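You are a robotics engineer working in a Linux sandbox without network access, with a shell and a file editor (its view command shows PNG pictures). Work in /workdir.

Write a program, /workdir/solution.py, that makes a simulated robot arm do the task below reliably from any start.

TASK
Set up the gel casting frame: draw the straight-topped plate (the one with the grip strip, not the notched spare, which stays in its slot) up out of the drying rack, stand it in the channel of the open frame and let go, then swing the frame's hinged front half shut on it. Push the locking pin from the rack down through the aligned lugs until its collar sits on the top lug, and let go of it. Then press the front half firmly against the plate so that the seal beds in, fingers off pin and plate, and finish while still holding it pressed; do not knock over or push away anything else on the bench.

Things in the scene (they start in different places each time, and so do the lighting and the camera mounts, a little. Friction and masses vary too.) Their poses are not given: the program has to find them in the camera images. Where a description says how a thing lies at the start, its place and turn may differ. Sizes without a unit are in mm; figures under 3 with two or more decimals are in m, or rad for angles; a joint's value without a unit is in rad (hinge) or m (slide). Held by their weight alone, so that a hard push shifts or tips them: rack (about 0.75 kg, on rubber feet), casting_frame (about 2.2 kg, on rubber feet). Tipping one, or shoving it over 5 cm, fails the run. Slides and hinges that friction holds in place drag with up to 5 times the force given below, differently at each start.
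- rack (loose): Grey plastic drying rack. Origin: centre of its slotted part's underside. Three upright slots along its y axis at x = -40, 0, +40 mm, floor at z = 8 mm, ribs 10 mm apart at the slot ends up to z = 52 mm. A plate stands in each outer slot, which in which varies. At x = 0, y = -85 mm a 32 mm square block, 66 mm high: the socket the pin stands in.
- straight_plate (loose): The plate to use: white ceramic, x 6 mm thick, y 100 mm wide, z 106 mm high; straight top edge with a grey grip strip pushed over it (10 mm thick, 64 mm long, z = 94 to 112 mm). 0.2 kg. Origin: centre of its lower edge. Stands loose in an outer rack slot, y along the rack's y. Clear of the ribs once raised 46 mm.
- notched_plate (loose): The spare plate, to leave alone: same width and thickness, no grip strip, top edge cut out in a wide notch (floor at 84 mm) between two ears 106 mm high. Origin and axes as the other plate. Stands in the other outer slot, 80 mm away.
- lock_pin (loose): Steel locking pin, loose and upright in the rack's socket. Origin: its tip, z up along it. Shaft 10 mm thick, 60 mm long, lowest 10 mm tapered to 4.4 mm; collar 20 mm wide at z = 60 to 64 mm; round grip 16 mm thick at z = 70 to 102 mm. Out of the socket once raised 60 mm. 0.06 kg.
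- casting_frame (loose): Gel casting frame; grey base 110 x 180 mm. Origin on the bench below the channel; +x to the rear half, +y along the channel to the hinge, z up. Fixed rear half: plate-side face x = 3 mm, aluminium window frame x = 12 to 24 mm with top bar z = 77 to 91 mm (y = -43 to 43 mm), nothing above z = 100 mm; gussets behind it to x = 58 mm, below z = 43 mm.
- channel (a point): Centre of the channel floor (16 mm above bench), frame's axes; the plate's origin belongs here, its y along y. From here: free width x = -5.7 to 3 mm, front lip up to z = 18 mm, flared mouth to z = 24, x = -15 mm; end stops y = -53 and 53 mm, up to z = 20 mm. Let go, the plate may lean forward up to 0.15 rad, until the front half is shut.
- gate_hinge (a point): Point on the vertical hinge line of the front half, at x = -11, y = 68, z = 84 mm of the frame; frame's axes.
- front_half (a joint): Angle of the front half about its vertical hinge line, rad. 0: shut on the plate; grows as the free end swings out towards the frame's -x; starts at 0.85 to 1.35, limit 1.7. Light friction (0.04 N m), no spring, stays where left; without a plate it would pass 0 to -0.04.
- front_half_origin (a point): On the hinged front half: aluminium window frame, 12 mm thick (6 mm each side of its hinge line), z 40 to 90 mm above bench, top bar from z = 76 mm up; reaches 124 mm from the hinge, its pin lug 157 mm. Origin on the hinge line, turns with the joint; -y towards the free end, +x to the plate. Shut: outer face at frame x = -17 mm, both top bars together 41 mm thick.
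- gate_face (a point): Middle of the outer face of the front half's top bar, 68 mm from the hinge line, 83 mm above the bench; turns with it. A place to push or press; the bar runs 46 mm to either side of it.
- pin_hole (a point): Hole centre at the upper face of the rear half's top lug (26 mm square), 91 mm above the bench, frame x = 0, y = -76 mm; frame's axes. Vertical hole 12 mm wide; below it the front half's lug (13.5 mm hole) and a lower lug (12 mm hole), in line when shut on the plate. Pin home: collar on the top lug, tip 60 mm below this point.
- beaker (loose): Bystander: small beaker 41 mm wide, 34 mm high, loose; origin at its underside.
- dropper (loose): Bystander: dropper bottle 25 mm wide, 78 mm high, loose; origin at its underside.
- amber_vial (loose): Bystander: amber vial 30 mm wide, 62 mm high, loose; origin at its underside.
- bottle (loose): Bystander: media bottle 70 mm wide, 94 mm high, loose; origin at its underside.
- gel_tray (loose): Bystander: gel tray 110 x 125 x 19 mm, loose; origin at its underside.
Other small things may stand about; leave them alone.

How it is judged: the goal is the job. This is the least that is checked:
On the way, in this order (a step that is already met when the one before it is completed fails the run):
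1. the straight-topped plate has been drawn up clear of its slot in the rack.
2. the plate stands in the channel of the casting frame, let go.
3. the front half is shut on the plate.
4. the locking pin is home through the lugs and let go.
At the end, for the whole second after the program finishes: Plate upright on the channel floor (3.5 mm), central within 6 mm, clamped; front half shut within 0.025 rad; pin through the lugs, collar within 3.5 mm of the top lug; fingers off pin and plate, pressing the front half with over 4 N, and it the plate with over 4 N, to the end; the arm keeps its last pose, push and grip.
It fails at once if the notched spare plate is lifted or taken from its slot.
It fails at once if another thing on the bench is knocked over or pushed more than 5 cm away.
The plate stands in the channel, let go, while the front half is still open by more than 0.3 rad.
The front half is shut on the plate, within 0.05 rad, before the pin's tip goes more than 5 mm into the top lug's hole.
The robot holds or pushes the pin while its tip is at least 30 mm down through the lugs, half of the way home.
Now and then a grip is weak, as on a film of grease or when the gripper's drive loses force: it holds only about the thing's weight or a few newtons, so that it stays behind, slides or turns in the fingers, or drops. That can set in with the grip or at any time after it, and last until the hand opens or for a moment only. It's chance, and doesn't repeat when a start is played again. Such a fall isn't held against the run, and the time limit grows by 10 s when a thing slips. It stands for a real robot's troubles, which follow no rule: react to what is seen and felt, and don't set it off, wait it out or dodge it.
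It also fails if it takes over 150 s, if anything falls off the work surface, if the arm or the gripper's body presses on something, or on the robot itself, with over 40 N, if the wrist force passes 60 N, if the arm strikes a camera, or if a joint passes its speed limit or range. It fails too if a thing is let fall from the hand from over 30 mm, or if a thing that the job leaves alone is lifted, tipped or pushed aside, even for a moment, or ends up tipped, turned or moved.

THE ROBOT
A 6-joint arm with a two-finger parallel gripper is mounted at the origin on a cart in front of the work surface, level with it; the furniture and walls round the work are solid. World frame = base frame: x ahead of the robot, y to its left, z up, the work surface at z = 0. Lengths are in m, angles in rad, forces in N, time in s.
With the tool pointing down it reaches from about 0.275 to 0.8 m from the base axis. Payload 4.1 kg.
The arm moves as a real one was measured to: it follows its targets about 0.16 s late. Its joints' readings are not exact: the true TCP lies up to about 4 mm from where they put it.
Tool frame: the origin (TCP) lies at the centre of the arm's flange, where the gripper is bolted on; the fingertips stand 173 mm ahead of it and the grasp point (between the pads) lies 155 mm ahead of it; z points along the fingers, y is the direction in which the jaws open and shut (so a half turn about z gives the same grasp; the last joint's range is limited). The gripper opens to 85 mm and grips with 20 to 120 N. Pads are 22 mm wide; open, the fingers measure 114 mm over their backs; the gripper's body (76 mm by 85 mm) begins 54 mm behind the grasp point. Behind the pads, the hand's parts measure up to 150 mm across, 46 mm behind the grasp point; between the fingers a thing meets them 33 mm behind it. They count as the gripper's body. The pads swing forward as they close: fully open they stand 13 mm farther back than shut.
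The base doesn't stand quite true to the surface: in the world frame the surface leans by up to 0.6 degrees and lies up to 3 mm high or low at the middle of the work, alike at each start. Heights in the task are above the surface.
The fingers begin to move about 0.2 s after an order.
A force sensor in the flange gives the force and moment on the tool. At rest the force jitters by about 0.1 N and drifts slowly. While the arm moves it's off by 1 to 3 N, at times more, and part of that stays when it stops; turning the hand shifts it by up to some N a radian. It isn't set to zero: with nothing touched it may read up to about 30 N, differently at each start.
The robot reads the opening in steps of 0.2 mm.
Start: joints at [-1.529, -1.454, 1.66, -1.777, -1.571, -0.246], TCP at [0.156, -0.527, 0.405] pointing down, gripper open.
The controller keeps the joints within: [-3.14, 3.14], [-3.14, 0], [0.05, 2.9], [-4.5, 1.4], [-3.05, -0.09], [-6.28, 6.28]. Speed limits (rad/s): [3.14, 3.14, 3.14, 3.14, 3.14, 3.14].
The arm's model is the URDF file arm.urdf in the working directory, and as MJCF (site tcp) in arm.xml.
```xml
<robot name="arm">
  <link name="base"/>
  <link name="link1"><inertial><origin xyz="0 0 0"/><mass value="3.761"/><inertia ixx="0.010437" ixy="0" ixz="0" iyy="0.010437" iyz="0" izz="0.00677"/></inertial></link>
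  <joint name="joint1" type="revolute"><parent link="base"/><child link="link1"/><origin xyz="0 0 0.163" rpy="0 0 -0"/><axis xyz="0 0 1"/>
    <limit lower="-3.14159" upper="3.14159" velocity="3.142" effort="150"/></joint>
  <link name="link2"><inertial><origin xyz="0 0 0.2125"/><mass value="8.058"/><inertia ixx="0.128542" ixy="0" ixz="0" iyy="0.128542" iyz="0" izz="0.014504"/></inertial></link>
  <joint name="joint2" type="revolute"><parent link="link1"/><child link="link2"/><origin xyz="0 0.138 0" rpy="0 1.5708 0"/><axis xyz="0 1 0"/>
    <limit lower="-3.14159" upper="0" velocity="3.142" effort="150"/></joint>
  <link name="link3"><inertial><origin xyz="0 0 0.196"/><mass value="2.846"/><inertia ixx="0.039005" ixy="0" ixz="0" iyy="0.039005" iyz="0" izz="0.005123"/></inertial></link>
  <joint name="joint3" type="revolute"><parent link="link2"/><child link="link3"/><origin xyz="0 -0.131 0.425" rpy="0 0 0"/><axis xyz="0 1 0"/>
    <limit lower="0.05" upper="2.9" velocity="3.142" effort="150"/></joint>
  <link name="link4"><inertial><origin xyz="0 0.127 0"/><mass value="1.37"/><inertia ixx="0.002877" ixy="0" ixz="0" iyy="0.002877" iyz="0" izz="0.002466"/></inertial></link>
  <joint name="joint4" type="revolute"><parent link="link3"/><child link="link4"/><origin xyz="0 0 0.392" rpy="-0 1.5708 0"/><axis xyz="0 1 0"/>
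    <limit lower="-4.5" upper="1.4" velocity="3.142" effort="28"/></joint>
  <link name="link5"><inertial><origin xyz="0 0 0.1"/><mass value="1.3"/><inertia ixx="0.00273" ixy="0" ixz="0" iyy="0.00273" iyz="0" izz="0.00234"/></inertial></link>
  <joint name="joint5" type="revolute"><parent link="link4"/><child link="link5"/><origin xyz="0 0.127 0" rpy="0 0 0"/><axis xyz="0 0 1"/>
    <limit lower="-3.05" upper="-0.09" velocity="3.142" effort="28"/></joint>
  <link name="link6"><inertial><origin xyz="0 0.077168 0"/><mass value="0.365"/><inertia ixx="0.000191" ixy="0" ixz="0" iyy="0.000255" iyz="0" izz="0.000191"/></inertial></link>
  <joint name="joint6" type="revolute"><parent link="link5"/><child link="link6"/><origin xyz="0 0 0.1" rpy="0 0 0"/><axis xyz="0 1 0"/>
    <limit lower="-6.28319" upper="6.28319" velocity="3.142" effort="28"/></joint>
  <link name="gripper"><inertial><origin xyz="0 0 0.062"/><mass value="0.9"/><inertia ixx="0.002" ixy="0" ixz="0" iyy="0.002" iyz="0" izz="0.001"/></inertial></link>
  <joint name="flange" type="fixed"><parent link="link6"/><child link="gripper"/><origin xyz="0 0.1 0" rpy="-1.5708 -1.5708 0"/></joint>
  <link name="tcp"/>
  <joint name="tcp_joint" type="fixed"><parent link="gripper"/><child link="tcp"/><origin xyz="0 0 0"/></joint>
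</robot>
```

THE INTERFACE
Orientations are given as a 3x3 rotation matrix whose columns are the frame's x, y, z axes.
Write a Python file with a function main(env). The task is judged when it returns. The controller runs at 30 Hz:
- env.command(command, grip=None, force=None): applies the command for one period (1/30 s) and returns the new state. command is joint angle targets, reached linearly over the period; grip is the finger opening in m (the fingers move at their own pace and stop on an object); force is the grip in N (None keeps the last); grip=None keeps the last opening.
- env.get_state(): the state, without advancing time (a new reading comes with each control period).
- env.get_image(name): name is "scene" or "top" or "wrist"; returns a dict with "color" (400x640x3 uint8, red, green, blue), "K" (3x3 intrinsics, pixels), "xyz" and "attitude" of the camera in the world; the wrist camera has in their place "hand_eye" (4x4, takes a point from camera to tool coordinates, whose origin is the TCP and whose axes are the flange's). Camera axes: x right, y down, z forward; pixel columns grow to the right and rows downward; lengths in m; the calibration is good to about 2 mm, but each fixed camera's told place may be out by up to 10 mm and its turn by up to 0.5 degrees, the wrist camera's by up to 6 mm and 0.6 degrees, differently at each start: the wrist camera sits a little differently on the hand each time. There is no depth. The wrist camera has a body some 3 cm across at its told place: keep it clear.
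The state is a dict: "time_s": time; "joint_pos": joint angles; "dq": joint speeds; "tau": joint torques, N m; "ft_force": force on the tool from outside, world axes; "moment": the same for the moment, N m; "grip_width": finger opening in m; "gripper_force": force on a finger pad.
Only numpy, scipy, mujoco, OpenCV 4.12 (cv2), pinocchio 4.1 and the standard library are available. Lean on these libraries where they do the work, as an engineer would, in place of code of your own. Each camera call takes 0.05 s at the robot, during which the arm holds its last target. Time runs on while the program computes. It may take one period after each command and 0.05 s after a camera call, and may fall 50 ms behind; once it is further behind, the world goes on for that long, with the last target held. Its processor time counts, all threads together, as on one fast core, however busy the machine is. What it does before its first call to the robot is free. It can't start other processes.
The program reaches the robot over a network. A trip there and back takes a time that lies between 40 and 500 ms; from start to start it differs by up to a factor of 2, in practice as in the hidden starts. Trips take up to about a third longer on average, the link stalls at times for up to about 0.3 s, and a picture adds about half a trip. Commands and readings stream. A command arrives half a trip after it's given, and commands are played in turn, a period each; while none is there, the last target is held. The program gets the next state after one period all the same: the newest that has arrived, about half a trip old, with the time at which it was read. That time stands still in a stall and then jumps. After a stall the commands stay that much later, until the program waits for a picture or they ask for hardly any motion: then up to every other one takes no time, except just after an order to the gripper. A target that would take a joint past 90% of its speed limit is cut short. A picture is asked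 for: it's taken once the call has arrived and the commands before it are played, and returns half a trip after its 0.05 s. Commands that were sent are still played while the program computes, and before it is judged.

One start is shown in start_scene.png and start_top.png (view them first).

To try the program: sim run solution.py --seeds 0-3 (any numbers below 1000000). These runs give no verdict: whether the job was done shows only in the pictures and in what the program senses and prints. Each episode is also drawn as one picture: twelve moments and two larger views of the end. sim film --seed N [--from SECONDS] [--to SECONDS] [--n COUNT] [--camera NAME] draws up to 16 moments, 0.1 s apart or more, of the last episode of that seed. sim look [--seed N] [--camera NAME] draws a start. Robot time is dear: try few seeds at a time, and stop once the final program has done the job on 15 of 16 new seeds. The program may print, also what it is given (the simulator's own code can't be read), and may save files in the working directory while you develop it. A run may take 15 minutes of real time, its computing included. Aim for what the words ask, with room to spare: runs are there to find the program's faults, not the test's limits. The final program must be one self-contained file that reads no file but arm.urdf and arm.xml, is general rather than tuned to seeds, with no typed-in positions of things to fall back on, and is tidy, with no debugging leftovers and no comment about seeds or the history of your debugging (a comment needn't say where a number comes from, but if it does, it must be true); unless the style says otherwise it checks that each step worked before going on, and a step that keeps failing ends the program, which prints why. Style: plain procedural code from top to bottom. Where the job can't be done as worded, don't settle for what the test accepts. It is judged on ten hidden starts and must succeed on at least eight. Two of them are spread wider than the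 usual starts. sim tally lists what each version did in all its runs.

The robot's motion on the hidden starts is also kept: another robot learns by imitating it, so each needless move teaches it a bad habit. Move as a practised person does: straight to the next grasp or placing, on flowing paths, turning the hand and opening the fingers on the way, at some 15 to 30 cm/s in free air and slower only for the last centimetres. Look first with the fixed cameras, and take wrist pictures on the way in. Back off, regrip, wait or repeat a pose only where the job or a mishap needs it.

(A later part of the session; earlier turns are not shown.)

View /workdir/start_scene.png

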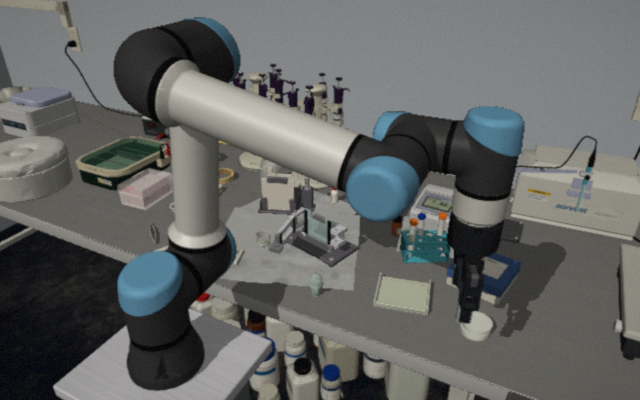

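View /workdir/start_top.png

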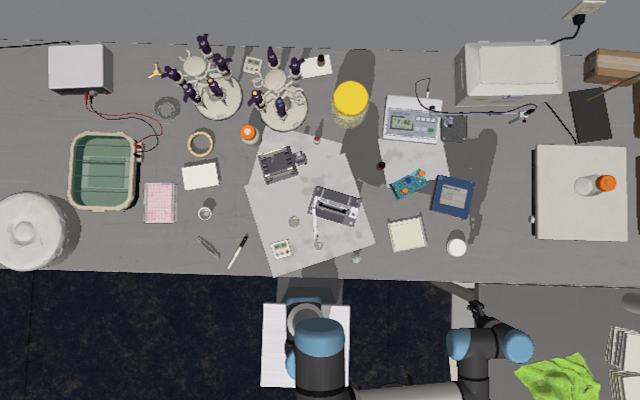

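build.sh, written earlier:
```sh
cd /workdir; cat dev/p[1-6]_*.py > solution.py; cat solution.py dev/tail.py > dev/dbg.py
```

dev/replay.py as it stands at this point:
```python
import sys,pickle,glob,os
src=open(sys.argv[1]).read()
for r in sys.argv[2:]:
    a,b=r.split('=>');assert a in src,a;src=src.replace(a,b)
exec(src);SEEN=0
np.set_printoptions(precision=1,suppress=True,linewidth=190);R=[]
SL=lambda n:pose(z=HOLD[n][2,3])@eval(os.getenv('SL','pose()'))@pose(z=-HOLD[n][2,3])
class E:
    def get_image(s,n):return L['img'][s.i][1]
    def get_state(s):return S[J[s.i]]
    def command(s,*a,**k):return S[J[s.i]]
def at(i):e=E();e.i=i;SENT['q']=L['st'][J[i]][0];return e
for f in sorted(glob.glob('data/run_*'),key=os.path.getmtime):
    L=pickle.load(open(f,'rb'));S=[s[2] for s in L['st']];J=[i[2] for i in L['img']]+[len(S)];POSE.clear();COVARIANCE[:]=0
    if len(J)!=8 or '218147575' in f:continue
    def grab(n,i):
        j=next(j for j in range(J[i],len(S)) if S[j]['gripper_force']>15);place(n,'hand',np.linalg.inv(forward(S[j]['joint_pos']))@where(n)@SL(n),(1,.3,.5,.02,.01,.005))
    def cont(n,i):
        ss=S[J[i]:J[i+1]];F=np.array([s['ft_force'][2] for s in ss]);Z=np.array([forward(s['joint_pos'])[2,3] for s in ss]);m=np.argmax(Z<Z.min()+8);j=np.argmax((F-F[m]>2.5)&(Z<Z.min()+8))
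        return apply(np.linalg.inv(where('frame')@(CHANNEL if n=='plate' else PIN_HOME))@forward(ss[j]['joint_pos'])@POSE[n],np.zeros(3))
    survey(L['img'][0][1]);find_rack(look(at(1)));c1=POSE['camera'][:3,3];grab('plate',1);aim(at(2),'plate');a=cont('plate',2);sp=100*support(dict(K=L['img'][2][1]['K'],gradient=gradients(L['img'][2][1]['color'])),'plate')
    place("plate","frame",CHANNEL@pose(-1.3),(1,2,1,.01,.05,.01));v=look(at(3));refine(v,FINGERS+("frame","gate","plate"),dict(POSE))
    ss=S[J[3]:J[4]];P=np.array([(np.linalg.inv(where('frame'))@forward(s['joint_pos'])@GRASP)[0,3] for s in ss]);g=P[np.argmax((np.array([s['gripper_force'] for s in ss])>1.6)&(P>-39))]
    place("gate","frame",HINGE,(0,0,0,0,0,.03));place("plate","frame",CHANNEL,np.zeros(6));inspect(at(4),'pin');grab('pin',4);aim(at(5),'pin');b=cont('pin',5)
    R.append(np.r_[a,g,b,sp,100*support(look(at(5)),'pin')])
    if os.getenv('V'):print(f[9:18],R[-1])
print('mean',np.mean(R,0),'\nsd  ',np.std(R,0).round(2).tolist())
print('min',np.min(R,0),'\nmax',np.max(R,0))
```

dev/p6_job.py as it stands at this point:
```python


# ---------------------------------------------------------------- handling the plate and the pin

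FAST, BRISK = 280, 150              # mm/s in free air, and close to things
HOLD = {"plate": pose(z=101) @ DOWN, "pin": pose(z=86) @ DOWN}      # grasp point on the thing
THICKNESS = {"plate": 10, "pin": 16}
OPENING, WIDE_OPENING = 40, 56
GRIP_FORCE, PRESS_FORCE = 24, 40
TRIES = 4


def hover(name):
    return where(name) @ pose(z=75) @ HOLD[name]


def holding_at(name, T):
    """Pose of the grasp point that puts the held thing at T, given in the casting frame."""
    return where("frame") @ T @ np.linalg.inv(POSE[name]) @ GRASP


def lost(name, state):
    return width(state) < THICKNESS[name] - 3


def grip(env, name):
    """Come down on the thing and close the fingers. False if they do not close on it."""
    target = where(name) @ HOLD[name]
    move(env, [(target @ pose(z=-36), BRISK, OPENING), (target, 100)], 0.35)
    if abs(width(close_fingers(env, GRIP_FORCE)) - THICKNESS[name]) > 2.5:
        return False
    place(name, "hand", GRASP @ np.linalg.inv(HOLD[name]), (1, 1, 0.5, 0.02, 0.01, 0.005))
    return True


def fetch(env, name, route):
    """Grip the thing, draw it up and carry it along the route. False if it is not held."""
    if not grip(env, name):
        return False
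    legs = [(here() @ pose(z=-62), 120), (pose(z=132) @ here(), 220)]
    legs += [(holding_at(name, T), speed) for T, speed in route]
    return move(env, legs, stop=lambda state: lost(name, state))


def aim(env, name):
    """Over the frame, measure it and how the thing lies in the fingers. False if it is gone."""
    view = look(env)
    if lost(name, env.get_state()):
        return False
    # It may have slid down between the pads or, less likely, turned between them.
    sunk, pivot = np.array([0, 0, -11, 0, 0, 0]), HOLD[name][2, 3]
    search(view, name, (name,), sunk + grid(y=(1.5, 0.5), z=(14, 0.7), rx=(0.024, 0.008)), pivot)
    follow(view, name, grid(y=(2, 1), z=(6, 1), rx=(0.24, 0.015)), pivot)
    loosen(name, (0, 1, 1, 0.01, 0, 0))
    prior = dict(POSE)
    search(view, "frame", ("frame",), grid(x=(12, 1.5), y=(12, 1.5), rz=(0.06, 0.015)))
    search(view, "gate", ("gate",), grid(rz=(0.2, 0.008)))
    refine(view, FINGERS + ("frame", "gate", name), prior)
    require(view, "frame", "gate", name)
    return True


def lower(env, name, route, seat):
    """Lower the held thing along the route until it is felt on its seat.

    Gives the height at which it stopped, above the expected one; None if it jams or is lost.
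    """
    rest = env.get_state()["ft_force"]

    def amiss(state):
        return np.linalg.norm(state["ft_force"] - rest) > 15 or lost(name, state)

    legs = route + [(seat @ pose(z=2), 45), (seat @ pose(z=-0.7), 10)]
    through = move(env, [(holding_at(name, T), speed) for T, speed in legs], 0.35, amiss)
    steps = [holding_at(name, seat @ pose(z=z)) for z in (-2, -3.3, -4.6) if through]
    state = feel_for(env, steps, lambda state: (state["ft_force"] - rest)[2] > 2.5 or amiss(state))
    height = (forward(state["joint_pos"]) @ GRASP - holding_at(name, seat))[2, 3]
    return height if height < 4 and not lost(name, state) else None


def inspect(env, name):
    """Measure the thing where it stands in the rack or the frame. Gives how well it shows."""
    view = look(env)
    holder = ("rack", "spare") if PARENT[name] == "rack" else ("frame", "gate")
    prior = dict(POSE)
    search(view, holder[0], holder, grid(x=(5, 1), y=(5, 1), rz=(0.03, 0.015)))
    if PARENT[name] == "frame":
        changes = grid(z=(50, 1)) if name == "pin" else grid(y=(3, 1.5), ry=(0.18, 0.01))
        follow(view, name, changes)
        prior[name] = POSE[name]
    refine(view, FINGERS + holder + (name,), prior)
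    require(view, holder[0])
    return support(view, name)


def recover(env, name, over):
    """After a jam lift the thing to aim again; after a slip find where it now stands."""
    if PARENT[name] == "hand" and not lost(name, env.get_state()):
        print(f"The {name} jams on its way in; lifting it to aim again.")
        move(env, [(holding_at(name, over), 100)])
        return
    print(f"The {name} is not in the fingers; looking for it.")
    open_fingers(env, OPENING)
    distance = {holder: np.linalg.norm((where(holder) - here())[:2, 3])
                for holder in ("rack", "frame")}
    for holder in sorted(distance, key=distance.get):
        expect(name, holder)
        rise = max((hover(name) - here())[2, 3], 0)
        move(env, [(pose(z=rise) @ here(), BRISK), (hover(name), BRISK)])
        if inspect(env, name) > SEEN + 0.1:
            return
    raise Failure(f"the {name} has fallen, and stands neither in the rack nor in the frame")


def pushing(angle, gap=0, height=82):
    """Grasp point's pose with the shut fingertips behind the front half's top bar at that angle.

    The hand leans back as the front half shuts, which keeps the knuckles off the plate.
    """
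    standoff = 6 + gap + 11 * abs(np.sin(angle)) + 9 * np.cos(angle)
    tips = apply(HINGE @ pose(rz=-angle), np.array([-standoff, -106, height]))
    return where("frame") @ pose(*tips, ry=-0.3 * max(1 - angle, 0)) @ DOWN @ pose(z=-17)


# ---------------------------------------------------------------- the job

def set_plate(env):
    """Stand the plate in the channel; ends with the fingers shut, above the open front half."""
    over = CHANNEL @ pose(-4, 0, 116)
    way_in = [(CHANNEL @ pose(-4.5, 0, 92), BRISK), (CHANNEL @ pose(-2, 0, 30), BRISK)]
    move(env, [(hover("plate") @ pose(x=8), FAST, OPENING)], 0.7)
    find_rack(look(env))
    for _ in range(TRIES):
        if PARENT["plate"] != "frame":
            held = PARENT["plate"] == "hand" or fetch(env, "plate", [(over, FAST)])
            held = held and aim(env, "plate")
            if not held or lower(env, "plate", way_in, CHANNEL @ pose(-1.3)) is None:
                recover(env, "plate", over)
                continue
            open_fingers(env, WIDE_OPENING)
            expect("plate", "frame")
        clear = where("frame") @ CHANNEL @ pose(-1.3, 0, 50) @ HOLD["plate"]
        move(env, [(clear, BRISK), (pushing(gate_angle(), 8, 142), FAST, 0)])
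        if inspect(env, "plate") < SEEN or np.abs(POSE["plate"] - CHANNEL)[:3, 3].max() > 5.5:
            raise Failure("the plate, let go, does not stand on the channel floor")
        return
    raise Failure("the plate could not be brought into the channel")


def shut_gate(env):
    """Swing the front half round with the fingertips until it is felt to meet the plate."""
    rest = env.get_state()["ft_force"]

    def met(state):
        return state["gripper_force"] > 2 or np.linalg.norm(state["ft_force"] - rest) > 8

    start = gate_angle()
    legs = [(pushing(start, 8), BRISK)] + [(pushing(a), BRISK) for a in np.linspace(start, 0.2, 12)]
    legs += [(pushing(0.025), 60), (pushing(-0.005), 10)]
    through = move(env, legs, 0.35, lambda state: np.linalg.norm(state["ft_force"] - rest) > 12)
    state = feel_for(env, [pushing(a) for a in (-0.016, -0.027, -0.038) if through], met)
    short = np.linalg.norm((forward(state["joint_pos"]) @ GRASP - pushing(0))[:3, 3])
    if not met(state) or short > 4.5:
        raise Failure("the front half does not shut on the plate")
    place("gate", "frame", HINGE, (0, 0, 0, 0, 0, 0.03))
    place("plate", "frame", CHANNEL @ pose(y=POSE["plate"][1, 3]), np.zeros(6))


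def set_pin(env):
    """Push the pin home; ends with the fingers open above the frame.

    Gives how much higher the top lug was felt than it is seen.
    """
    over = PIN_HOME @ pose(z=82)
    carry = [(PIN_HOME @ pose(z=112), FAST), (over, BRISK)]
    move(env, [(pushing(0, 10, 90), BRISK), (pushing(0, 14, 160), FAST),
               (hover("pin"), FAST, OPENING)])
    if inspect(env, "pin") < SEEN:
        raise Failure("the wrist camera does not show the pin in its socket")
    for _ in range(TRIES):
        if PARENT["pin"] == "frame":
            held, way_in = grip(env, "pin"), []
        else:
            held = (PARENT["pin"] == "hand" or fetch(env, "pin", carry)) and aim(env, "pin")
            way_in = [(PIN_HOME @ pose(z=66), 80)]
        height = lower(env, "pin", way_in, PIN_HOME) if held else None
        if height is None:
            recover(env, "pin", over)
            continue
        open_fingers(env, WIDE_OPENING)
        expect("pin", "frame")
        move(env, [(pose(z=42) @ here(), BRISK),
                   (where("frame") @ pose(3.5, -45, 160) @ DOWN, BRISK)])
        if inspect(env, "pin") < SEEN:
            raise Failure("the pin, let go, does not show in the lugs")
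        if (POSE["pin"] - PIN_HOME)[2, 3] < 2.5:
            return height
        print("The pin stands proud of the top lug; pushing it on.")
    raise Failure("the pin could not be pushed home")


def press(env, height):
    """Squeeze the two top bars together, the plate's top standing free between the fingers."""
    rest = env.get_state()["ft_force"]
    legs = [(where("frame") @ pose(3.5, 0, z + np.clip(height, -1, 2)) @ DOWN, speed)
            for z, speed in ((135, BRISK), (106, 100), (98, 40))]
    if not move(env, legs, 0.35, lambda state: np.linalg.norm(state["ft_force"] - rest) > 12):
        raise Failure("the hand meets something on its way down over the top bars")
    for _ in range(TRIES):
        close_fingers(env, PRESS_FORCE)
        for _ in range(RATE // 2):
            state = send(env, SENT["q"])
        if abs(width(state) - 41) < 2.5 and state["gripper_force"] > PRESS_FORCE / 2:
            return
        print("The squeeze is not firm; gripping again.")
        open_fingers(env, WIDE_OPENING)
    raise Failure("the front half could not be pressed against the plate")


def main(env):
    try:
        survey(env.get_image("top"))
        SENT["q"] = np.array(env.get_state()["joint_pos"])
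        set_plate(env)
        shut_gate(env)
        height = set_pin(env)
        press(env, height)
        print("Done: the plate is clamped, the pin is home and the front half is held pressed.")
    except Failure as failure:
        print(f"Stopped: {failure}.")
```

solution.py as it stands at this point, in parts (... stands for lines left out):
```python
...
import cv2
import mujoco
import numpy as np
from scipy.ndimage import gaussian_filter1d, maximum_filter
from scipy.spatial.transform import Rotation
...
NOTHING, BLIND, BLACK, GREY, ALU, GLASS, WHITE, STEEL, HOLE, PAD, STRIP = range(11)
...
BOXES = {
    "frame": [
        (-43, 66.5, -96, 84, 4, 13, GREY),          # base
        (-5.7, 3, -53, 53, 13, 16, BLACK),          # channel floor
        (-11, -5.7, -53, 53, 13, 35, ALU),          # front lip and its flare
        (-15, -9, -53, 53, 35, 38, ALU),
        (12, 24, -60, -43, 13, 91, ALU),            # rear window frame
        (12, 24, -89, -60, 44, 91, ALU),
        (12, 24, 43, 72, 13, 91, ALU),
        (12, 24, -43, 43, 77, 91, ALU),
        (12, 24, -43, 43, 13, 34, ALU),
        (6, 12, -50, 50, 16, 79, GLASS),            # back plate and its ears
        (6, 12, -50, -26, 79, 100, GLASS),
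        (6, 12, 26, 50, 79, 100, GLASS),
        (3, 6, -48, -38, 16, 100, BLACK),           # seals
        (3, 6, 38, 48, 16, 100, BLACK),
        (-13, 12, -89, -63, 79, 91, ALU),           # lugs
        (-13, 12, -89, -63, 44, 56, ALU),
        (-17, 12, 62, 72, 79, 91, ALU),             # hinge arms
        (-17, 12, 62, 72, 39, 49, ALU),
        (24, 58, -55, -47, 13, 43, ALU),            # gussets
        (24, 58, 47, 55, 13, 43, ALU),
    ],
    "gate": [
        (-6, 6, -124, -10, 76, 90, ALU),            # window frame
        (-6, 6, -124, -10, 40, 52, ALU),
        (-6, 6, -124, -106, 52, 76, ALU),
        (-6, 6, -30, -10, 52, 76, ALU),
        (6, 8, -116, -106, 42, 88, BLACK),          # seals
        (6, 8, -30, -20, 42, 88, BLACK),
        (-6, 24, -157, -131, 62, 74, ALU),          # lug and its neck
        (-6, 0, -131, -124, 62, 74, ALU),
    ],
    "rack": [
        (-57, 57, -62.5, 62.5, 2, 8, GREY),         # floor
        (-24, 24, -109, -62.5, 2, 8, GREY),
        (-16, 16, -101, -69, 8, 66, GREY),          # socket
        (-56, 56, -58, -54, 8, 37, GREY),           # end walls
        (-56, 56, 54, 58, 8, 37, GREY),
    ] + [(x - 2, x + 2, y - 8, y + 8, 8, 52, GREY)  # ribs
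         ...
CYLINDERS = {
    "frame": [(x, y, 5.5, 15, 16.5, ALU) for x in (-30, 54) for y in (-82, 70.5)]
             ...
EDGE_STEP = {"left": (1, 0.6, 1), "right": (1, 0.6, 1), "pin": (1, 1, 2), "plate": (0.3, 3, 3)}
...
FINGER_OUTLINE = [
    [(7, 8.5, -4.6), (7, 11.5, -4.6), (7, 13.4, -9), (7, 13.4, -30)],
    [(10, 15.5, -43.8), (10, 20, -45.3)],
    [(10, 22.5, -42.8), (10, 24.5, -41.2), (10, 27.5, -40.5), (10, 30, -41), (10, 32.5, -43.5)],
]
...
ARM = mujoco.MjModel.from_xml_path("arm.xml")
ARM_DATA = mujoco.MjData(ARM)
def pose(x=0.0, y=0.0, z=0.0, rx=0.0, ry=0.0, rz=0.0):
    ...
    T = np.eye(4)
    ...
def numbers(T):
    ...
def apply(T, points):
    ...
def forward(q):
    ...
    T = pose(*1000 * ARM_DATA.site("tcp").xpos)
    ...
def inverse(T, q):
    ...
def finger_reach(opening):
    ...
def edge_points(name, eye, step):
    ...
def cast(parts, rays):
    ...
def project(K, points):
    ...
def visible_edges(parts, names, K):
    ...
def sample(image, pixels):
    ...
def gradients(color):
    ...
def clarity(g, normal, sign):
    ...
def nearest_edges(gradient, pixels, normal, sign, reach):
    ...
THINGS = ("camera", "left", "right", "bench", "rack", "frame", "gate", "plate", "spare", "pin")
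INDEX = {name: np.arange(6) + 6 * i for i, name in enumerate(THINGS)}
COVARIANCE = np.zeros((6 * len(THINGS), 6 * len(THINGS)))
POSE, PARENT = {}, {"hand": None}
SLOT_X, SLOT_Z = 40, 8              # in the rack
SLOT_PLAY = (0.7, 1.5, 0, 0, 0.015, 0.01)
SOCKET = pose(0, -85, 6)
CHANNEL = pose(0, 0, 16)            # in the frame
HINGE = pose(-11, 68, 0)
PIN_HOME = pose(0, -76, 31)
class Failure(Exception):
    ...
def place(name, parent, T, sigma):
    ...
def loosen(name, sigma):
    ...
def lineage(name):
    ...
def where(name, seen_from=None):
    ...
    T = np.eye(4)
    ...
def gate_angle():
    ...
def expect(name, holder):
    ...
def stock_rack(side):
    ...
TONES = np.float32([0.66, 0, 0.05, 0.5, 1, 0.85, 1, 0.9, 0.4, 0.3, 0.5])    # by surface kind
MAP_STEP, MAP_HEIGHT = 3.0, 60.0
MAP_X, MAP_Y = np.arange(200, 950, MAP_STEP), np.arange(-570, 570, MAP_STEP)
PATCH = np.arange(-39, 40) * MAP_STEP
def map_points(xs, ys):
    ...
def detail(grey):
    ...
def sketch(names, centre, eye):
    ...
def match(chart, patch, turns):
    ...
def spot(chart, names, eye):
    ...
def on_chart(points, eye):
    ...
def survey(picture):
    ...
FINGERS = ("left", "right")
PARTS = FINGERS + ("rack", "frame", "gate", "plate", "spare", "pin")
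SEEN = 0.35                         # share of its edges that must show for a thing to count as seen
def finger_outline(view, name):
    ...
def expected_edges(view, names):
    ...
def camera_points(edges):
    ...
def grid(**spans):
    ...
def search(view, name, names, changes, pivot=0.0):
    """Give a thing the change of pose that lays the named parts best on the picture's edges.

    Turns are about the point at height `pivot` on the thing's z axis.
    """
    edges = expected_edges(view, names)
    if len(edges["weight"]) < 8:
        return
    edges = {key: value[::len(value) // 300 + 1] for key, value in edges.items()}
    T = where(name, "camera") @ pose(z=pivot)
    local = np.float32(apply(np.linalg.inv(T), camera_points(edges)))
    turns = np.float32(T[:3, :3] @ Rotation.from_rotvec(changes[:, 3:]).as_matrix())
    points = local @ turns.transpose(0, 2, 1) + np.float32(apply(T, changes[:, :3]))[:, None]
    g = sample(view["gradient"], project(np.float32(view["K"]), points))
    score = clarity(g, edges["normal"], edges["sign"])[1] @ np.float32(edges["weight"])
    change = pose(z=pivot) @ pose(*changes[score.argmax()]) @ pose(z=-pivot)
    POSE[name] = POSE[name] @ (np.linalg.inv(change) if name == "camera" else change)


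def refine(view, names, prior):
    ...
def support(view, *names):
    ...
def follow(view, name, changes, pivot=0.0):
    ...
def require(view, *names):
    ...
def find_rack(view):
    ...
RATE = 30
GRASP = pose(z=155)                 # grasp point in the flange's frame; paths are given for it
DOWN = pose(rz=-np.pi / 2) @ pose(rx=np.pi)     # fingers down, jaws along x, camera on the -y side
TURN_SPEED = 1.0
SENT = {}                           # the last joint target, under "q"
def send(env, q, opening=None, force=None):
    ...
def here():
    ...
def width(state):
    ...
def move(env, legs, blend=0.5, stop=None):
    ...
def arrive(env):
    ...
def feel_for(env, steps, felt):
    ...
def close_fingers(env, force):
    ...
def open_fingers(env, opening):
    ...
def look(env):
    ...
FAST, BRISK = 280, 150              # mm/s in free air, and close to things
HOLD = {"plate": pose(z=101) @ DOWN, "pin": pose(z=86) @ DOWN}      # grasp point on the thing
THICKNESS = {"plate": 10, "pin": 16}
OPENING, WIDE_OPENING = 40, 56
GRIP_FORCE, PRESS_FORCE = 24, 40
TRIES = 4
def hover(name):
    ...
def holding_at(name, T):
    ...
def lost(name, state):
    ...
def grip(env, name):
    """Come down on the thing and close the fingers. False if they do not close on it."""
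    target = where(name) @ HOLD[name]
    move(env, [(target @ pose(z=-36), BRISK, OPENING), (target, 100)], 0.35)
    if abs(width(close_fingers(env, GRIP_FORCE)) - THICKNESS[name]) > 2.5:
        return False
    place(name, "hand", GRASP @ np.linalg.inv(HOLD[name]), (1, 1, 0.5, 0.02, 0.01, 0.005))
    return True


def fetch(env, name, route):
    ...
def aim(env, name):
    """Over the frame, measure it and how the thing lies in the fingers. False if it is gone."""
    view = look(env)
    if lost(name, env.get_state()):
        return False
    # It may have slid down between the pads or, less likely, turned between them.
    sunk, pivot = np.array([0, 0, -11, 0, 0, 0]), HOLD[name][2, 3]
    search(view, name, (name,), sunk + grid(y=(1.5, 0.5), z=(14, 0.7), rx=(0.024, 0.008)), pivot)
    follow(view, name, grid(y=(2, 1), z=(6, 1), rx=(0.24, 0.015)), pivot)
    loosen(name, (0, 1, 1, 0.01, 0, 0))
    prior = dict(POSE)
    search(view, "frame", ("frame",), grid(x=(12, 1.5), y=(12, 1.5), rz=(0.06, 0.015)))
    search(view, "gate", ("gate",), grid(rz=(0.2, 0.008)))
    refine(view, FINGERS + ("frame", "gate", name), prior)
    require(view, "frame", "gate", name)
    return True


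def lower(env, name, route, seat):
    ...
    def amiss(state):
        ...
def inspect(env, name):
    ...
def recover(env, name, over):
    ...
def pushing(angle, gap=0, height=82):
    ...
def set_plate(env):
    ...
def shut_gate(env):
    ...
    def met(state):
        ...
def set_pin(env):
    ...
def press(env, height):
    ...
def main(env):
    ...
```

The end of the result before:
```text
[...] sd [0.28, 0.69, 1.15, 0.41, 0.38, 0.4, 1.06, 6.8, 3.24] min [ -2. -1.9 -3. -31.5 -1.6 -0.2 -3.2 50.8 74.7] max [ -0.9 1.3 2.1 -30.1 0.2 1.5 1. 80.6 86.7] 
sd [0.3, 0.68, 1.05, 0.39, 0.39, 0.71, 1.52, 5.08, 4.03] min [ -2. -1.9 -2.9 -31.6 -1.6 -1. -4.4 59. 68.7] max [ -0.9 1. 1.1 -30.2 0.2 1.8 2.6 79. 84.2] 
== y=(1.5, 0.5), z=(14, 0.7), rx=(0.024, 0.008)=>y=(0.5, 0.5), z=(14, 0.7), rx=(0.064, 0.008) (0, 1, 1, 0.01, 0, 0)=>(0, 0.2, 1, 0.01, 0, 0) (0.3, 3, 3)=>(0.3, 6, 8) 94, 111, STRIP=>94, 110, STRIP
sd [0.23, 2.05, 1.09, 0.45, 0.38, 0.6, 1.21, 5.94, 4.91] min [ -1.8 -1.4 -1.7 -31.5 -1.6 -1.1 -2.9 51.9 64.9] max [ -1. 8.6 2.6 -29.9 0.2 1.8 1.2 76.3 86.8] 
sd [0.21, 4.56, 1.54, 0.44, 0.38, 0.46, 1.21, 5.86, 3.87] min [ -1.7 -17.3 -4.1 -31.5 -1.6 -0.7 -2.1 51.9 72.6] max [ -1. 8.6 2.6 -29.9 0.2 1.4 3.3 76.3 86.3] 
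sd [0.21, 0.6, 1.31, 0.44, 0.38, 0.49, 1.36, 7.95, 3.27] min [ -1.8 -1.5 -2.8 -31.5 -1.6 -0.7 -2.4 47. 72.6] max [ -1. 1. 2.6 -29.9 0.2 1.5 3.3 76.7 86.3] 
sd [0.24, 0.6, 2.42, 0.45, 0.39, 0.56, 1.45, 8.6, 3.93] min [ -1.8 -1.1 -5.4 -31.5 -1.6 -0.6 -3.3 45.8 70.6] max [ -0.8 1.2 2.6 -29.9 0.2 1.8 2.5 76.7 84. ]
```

```bash
cd /workdir; export OMP_NUM_THREADS=1 OPENBLAS_NUM_THREADS=1; cat > dev/sub.py <<'E'
def sub(f,*p):
    s=open(f).read()
    for a,b in zip(p[::2],p[1::2]):assert a in s,a;s=s.replace(a,b)
    open(f,'w').write(s)
E
python - <<'E'
exec(open('dev/sub.py').read())
sub('dev/p6_job.py','y=(1.5, 0.5), z=(14, 0.7), rx=(0.024, 0.008)','y=(0.5, 0.5), z=(14, 0.7), rx=(0.064, 0.008)','(0, 1, 1, 0.01, 0, 0)','(0, 0.4, 1, 0.01, 0, 0)','(1, 1, 0.5, 0.02, 0.01, 0.005)','(1, 0.3, 0.5, 0.01, 0.01, 0.005)',
'    follow(view, name, grid(y=(2, 1)','    if support(view, name) < SEEN + 0.1:\n        follow(view, name, grid(y=(2, 1)')
sub('dev/p4_wrist.py','    change = pose(z=pivot)','    score *= 1 - np.linalg.norm(changes[:, 3:], axis=1)     # of two like fits, the smaller turn\n    change = pose(z=pivot)')
sub('dev/replay.py','(1,.3,.5,.02','(1,.3,.5,.01')
E
sh dev/build.sh
t(){ echo "== $*"; i=0; for sl in 'pose()' 'pose(z=3)' 'pose(z=8)' 'pose(z=18,rx=.03)'; do i=$((i+1)); SL=$sl python dev/replay.py solution.py "$@" | grep -v mean | tr '\n' ' ' | tr -s ' ' > /tmp/o$i & done; wait; for i in 1 2 3 4; do cat /tmp/o$i; echo; done; }; t
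```

```text
== 
sd [0.26, 0.58, 1.03, 0.44, 0.38, 0.47, 0.93, 3.67, 3.07] min [ -2.1 -1.5 -2.9 -31.5 -1.6 -0.5 -2.3 67. 73.2] max [ -1.2 0.7 1.9 -29.9 0.2 1.5 1. 81.3 86.2] 
sd [0.26, 0.57, 1.04, 0.44, 0.38, 0.54, 1.44, 3.63, 4.29] min [ -2.1 -1.5 -3. -31.5 -1.6 -0.8 -2.5 66.3 71.5] max [ -1.2 0.7 2. -29.9 0.2 1.5 3.7 81.2 86.7] 
sd [0.26, 0.55, 1.2, 0.43, 0.38, 0.52, 1.39, 4.52, 3.67] min [ -2.1 -1.4 -3. -31.6 -1.6 -0.7 -2.5 65.7 72.5] max [ -1.2 0.7 2. -29.9 0.2 1.5 3.7 82.4 85.4] 
sd [0.27, 0.72, 1.67, 0.44, 0.38, 0.56, 1.0, 7.23, 4.35] min [ -2.1 -1.2 -5.2 -31.5 -1.6 -0.5 -3.2 57.6 70.1] max [ -1.1 2.1 1.2 -29.9 0.3 2. 0.3 81.4 85.3]
```

```bash
cd /workdir; python - <<'E'
exec(open('dev/sub.py').read())
sub('dev/p6_job.py','(seat @ pose(z=2), 45), (seat @ pose(z=-0.7), 10)','(seat @ pose(z=3), 45), (seat @ pose(z=-0.6), 10)','(-2, -3.3, -4.6)','(-1.9, -3.2, -4.5, -5.8)','height < 4 and','height < 8 and',
'''        changes = grid(z=(50, 1)) if name == "pin" else grid(y=(3, 1.5), ry=(0.18, 0.01))
        follow(view, name, changes)
''','''        raised, leaning = np.abs(grid(z=(50, 1))), grid(y=(3, 1.5), ry=(0.18, 0.01))
        follow(view, name, raised if name == "pin" else leaning)
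''','''        height = lower(env, "pin"''','''        if gate_angle() > 0.035:
            raise Failure("the front half stands ajar, so the lugs are not in line")
        height = lower(env, "pin"''')
E
sh dev/build.sh
cat > /tmp/inj.py <<'E'

_S=dict(ev=list(_EV),until=None)
_cmd=_Env.command
def _c(s,q,grip=None,force=None):
    z=(forward(q)@GRASP)[2,3]
    if _S['until'] is not None:
        _S['until']-=1
        if _S['until']==0:grip=0.0;_S['until']=None
    elif _S['ev'] and PARENT.get(_S['ev'][0][0])=='hand':
        n,h,zz,k=_S['ev'][0]
        if np.linalg.norm((where(h)-here())[:2,3])<(90 if h=='rack' or n=='pin' else 20) and z<zz:grip=0.02;_S['until']=k;_S['ev'].pop(0);print('inject',n,h)
    return _cmd(s,q,grip,force)
_Env.command=_c
E
(cat dev/dbg.py; echo "_EV=[('plate','rack',999,17),('pin','rack',999,18)]"; cat /tmp/inj.py) > dev/inj1.py
(cat dev/dbg.py; echo "_EV=[('plate','frame',226,3),('pin','frame',200.5,3)]"; cat /tmp/inj.py) > dev/inj2.py
sim run dev/inj1.py --seeds 19 | grep -v 'printed'; sim run dev/inj2.py --seeds 20 | grep -v 'printed'; python dev/summ.py 2
```

```text
seed 19: ran (51.53 s, 1.18 s of it while the program computed)
  peaks (forces smoothed over 0.04 s; joint_speed as a share of its limit): {'wrist_N': 14.22, 'joint_speed': 0.29}
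    inject plate rack
    The plate is not in the fingers; looking for it.
    inject pin rack
    The pin is not in the fingers; looking for it.
    Done: the plate is clamped, the pin is home and the front half is held pressed.
    data/run_218820445.pkl
seed 19 drawn, picture: /workdir/pics/film_27_19.png
1 run
seed 20: stopped at 13.08 s: the force at the wrist passed 60 N (13.08 s, 0.72 s of it while the program computed)
  peaks (forces smoothed over 0.04 s; joint_speed as a share of its limit): {'wrist_N': 60.68, 'joint_speed': 0.21}
    inject plate frame
seed 20 drawn, picture: /workdir/pics/film_28_20.png
1 run
data/run_218198118.pkl
 t5.1 le 80 ri 84 ra 80 fr 63 ga  0 pl 64 sp 87 pi 62 g 1.310 df None F [-0.8  0.3 -3.6]  side 0.71 side 0.40
 t10.3 le 65 ri 76 ra 62 fr 80 ga 74 pl 50 sp  0 pi  0 g 1.305 df [-0.4 -1.9  0. ] F [-2.1  1.4 12.6]  plate in hand [ 0.6  0.5  0.1 -1.1 -3.3 -0.1]
 t15.7 le 63 ri 68 ra 51 fr 54 ga 65 pl 65 sp  0 pi  0 g 1.307 df [-1.8  0.2 -0.5] F [-12.1   3.    4.9]  plate [-1.1 -0.9 15.  -2.8  1.5 -3.7]
 t21.5 le 87 ri 81 ra 67 fr 40 ga 23 pl 18 sp 92 pi 59 g -0.000 df [ 0.4 -0.  -0.1] F [0.2 0.7 3.1] 
 t26.6 le 75 ri 77 ra  0 fr 75 ga 71 pl 72 sp  0 pi 36 g 0.006 df [ 1.  -0.2  0.1] F [-5.4  2.3 12.8]  pin in hand [ 0.2 -0.1 -0.  -8.1  2.  -0. ]
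 t31.9 le 79 ri 75 ra 49 fr 77 ga 84 pl 25 sp  0 pi 64 g 0.006 df [-0.3  0.5 -0.4] F [-7.1  0.   7.7]  pin [  0.1 -75.9  28.3   1.8   1.    0. ]
   0.8:0N/85.4 7.2:27N/9.6 13.5:2N/10.0 18.3:1N/-0.0 19.1:3N/-0.0 19.7:0N/-0.0 23.3:26N/15.1 30.0:8N/15.7 30.1:0N/23.6 33.9:41N/39.9
data/run_218820445.pkl
 t5.3 le 83 ri 78 ra 70 fr  0 ga  0 pl 68 sp 89 pi 71 g 0.890 df None F [-1.1 -1.3  7. ]  side 0.75 side 0.46
 t11.9 le 82 ri 81 ra 73 fr  0 ga  0 pl 64 sp 87 pi 74 g 0.890 df [-0.3 -0.4 -0.4] F [-2.7  0.9  4.5] 
 t17.5 le 77 ri 84 ra  0 fr 89 ga 83 pl 82 sp  0 pi  0 g 0.899 df [ 0.2 -7.8  1.3] F [-2.4 -0.1  5.9]  plate in hand [  1.   -0.2   0.3  -3.8 -10.2   0.9]
 t22.9 le 74 ri 73 ra  0 fr 69 ga 75 pl 48 sp  0 pi  0 g 0.902 df [-1.4  1.3 -1.1] F [-9.9  3.8  3.4]  plate [-1.2 -0.7 15.7  7.8  3.8  2.1]
 t28.3 le 85 ri 77 ra 67 fr 54 ga  0 pl  0 sp 86 pi 74 g -0.000 df [0.4 0.1 0. ] F [-0.4  2.9 -0.3] 
 t34.7 le 85 ri 76 ra 62 fr 48 ga  0 pl  0 sp 83 pi 76 g -0.000 df [ 0.4 -0.  -0.2] F [-0.6  3.   0.3] 
 t40.3 le 80 ri 75 ra  0 fr 78 ga 83 pl 56 sp  0 pi 85 g 0.007 df [0.4 0.7 0.3] F [-5.2  3.  13.8]  pin in hand [ 0.1 -0.8  1.6  0.2  0.1 -0. ]
 t46.0 le 75 ri 83 ra  0 fr 77 ga 94 pl 61 sp  0 pi 76 g 0.005 df [-0.6  0.6 -0.4] F [-5.5  1.3  9. ]  pin [  0.1 -76.1  32.    4.5   0.9   0. ]
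   0.9:0N/85.4 7.4:27N/9.6 8.2:1N/10.2 13.9:27N/9.6 20.7:1N/10.2 24.3:1N/-0.0 25.6:4N/-0.0 26.2:0N/-0.0 30.3:26N/15.3 31.0:0N/17.6 36.6:26N/15.3 44.1:1N/18.7 48.0:42N/39.9
```

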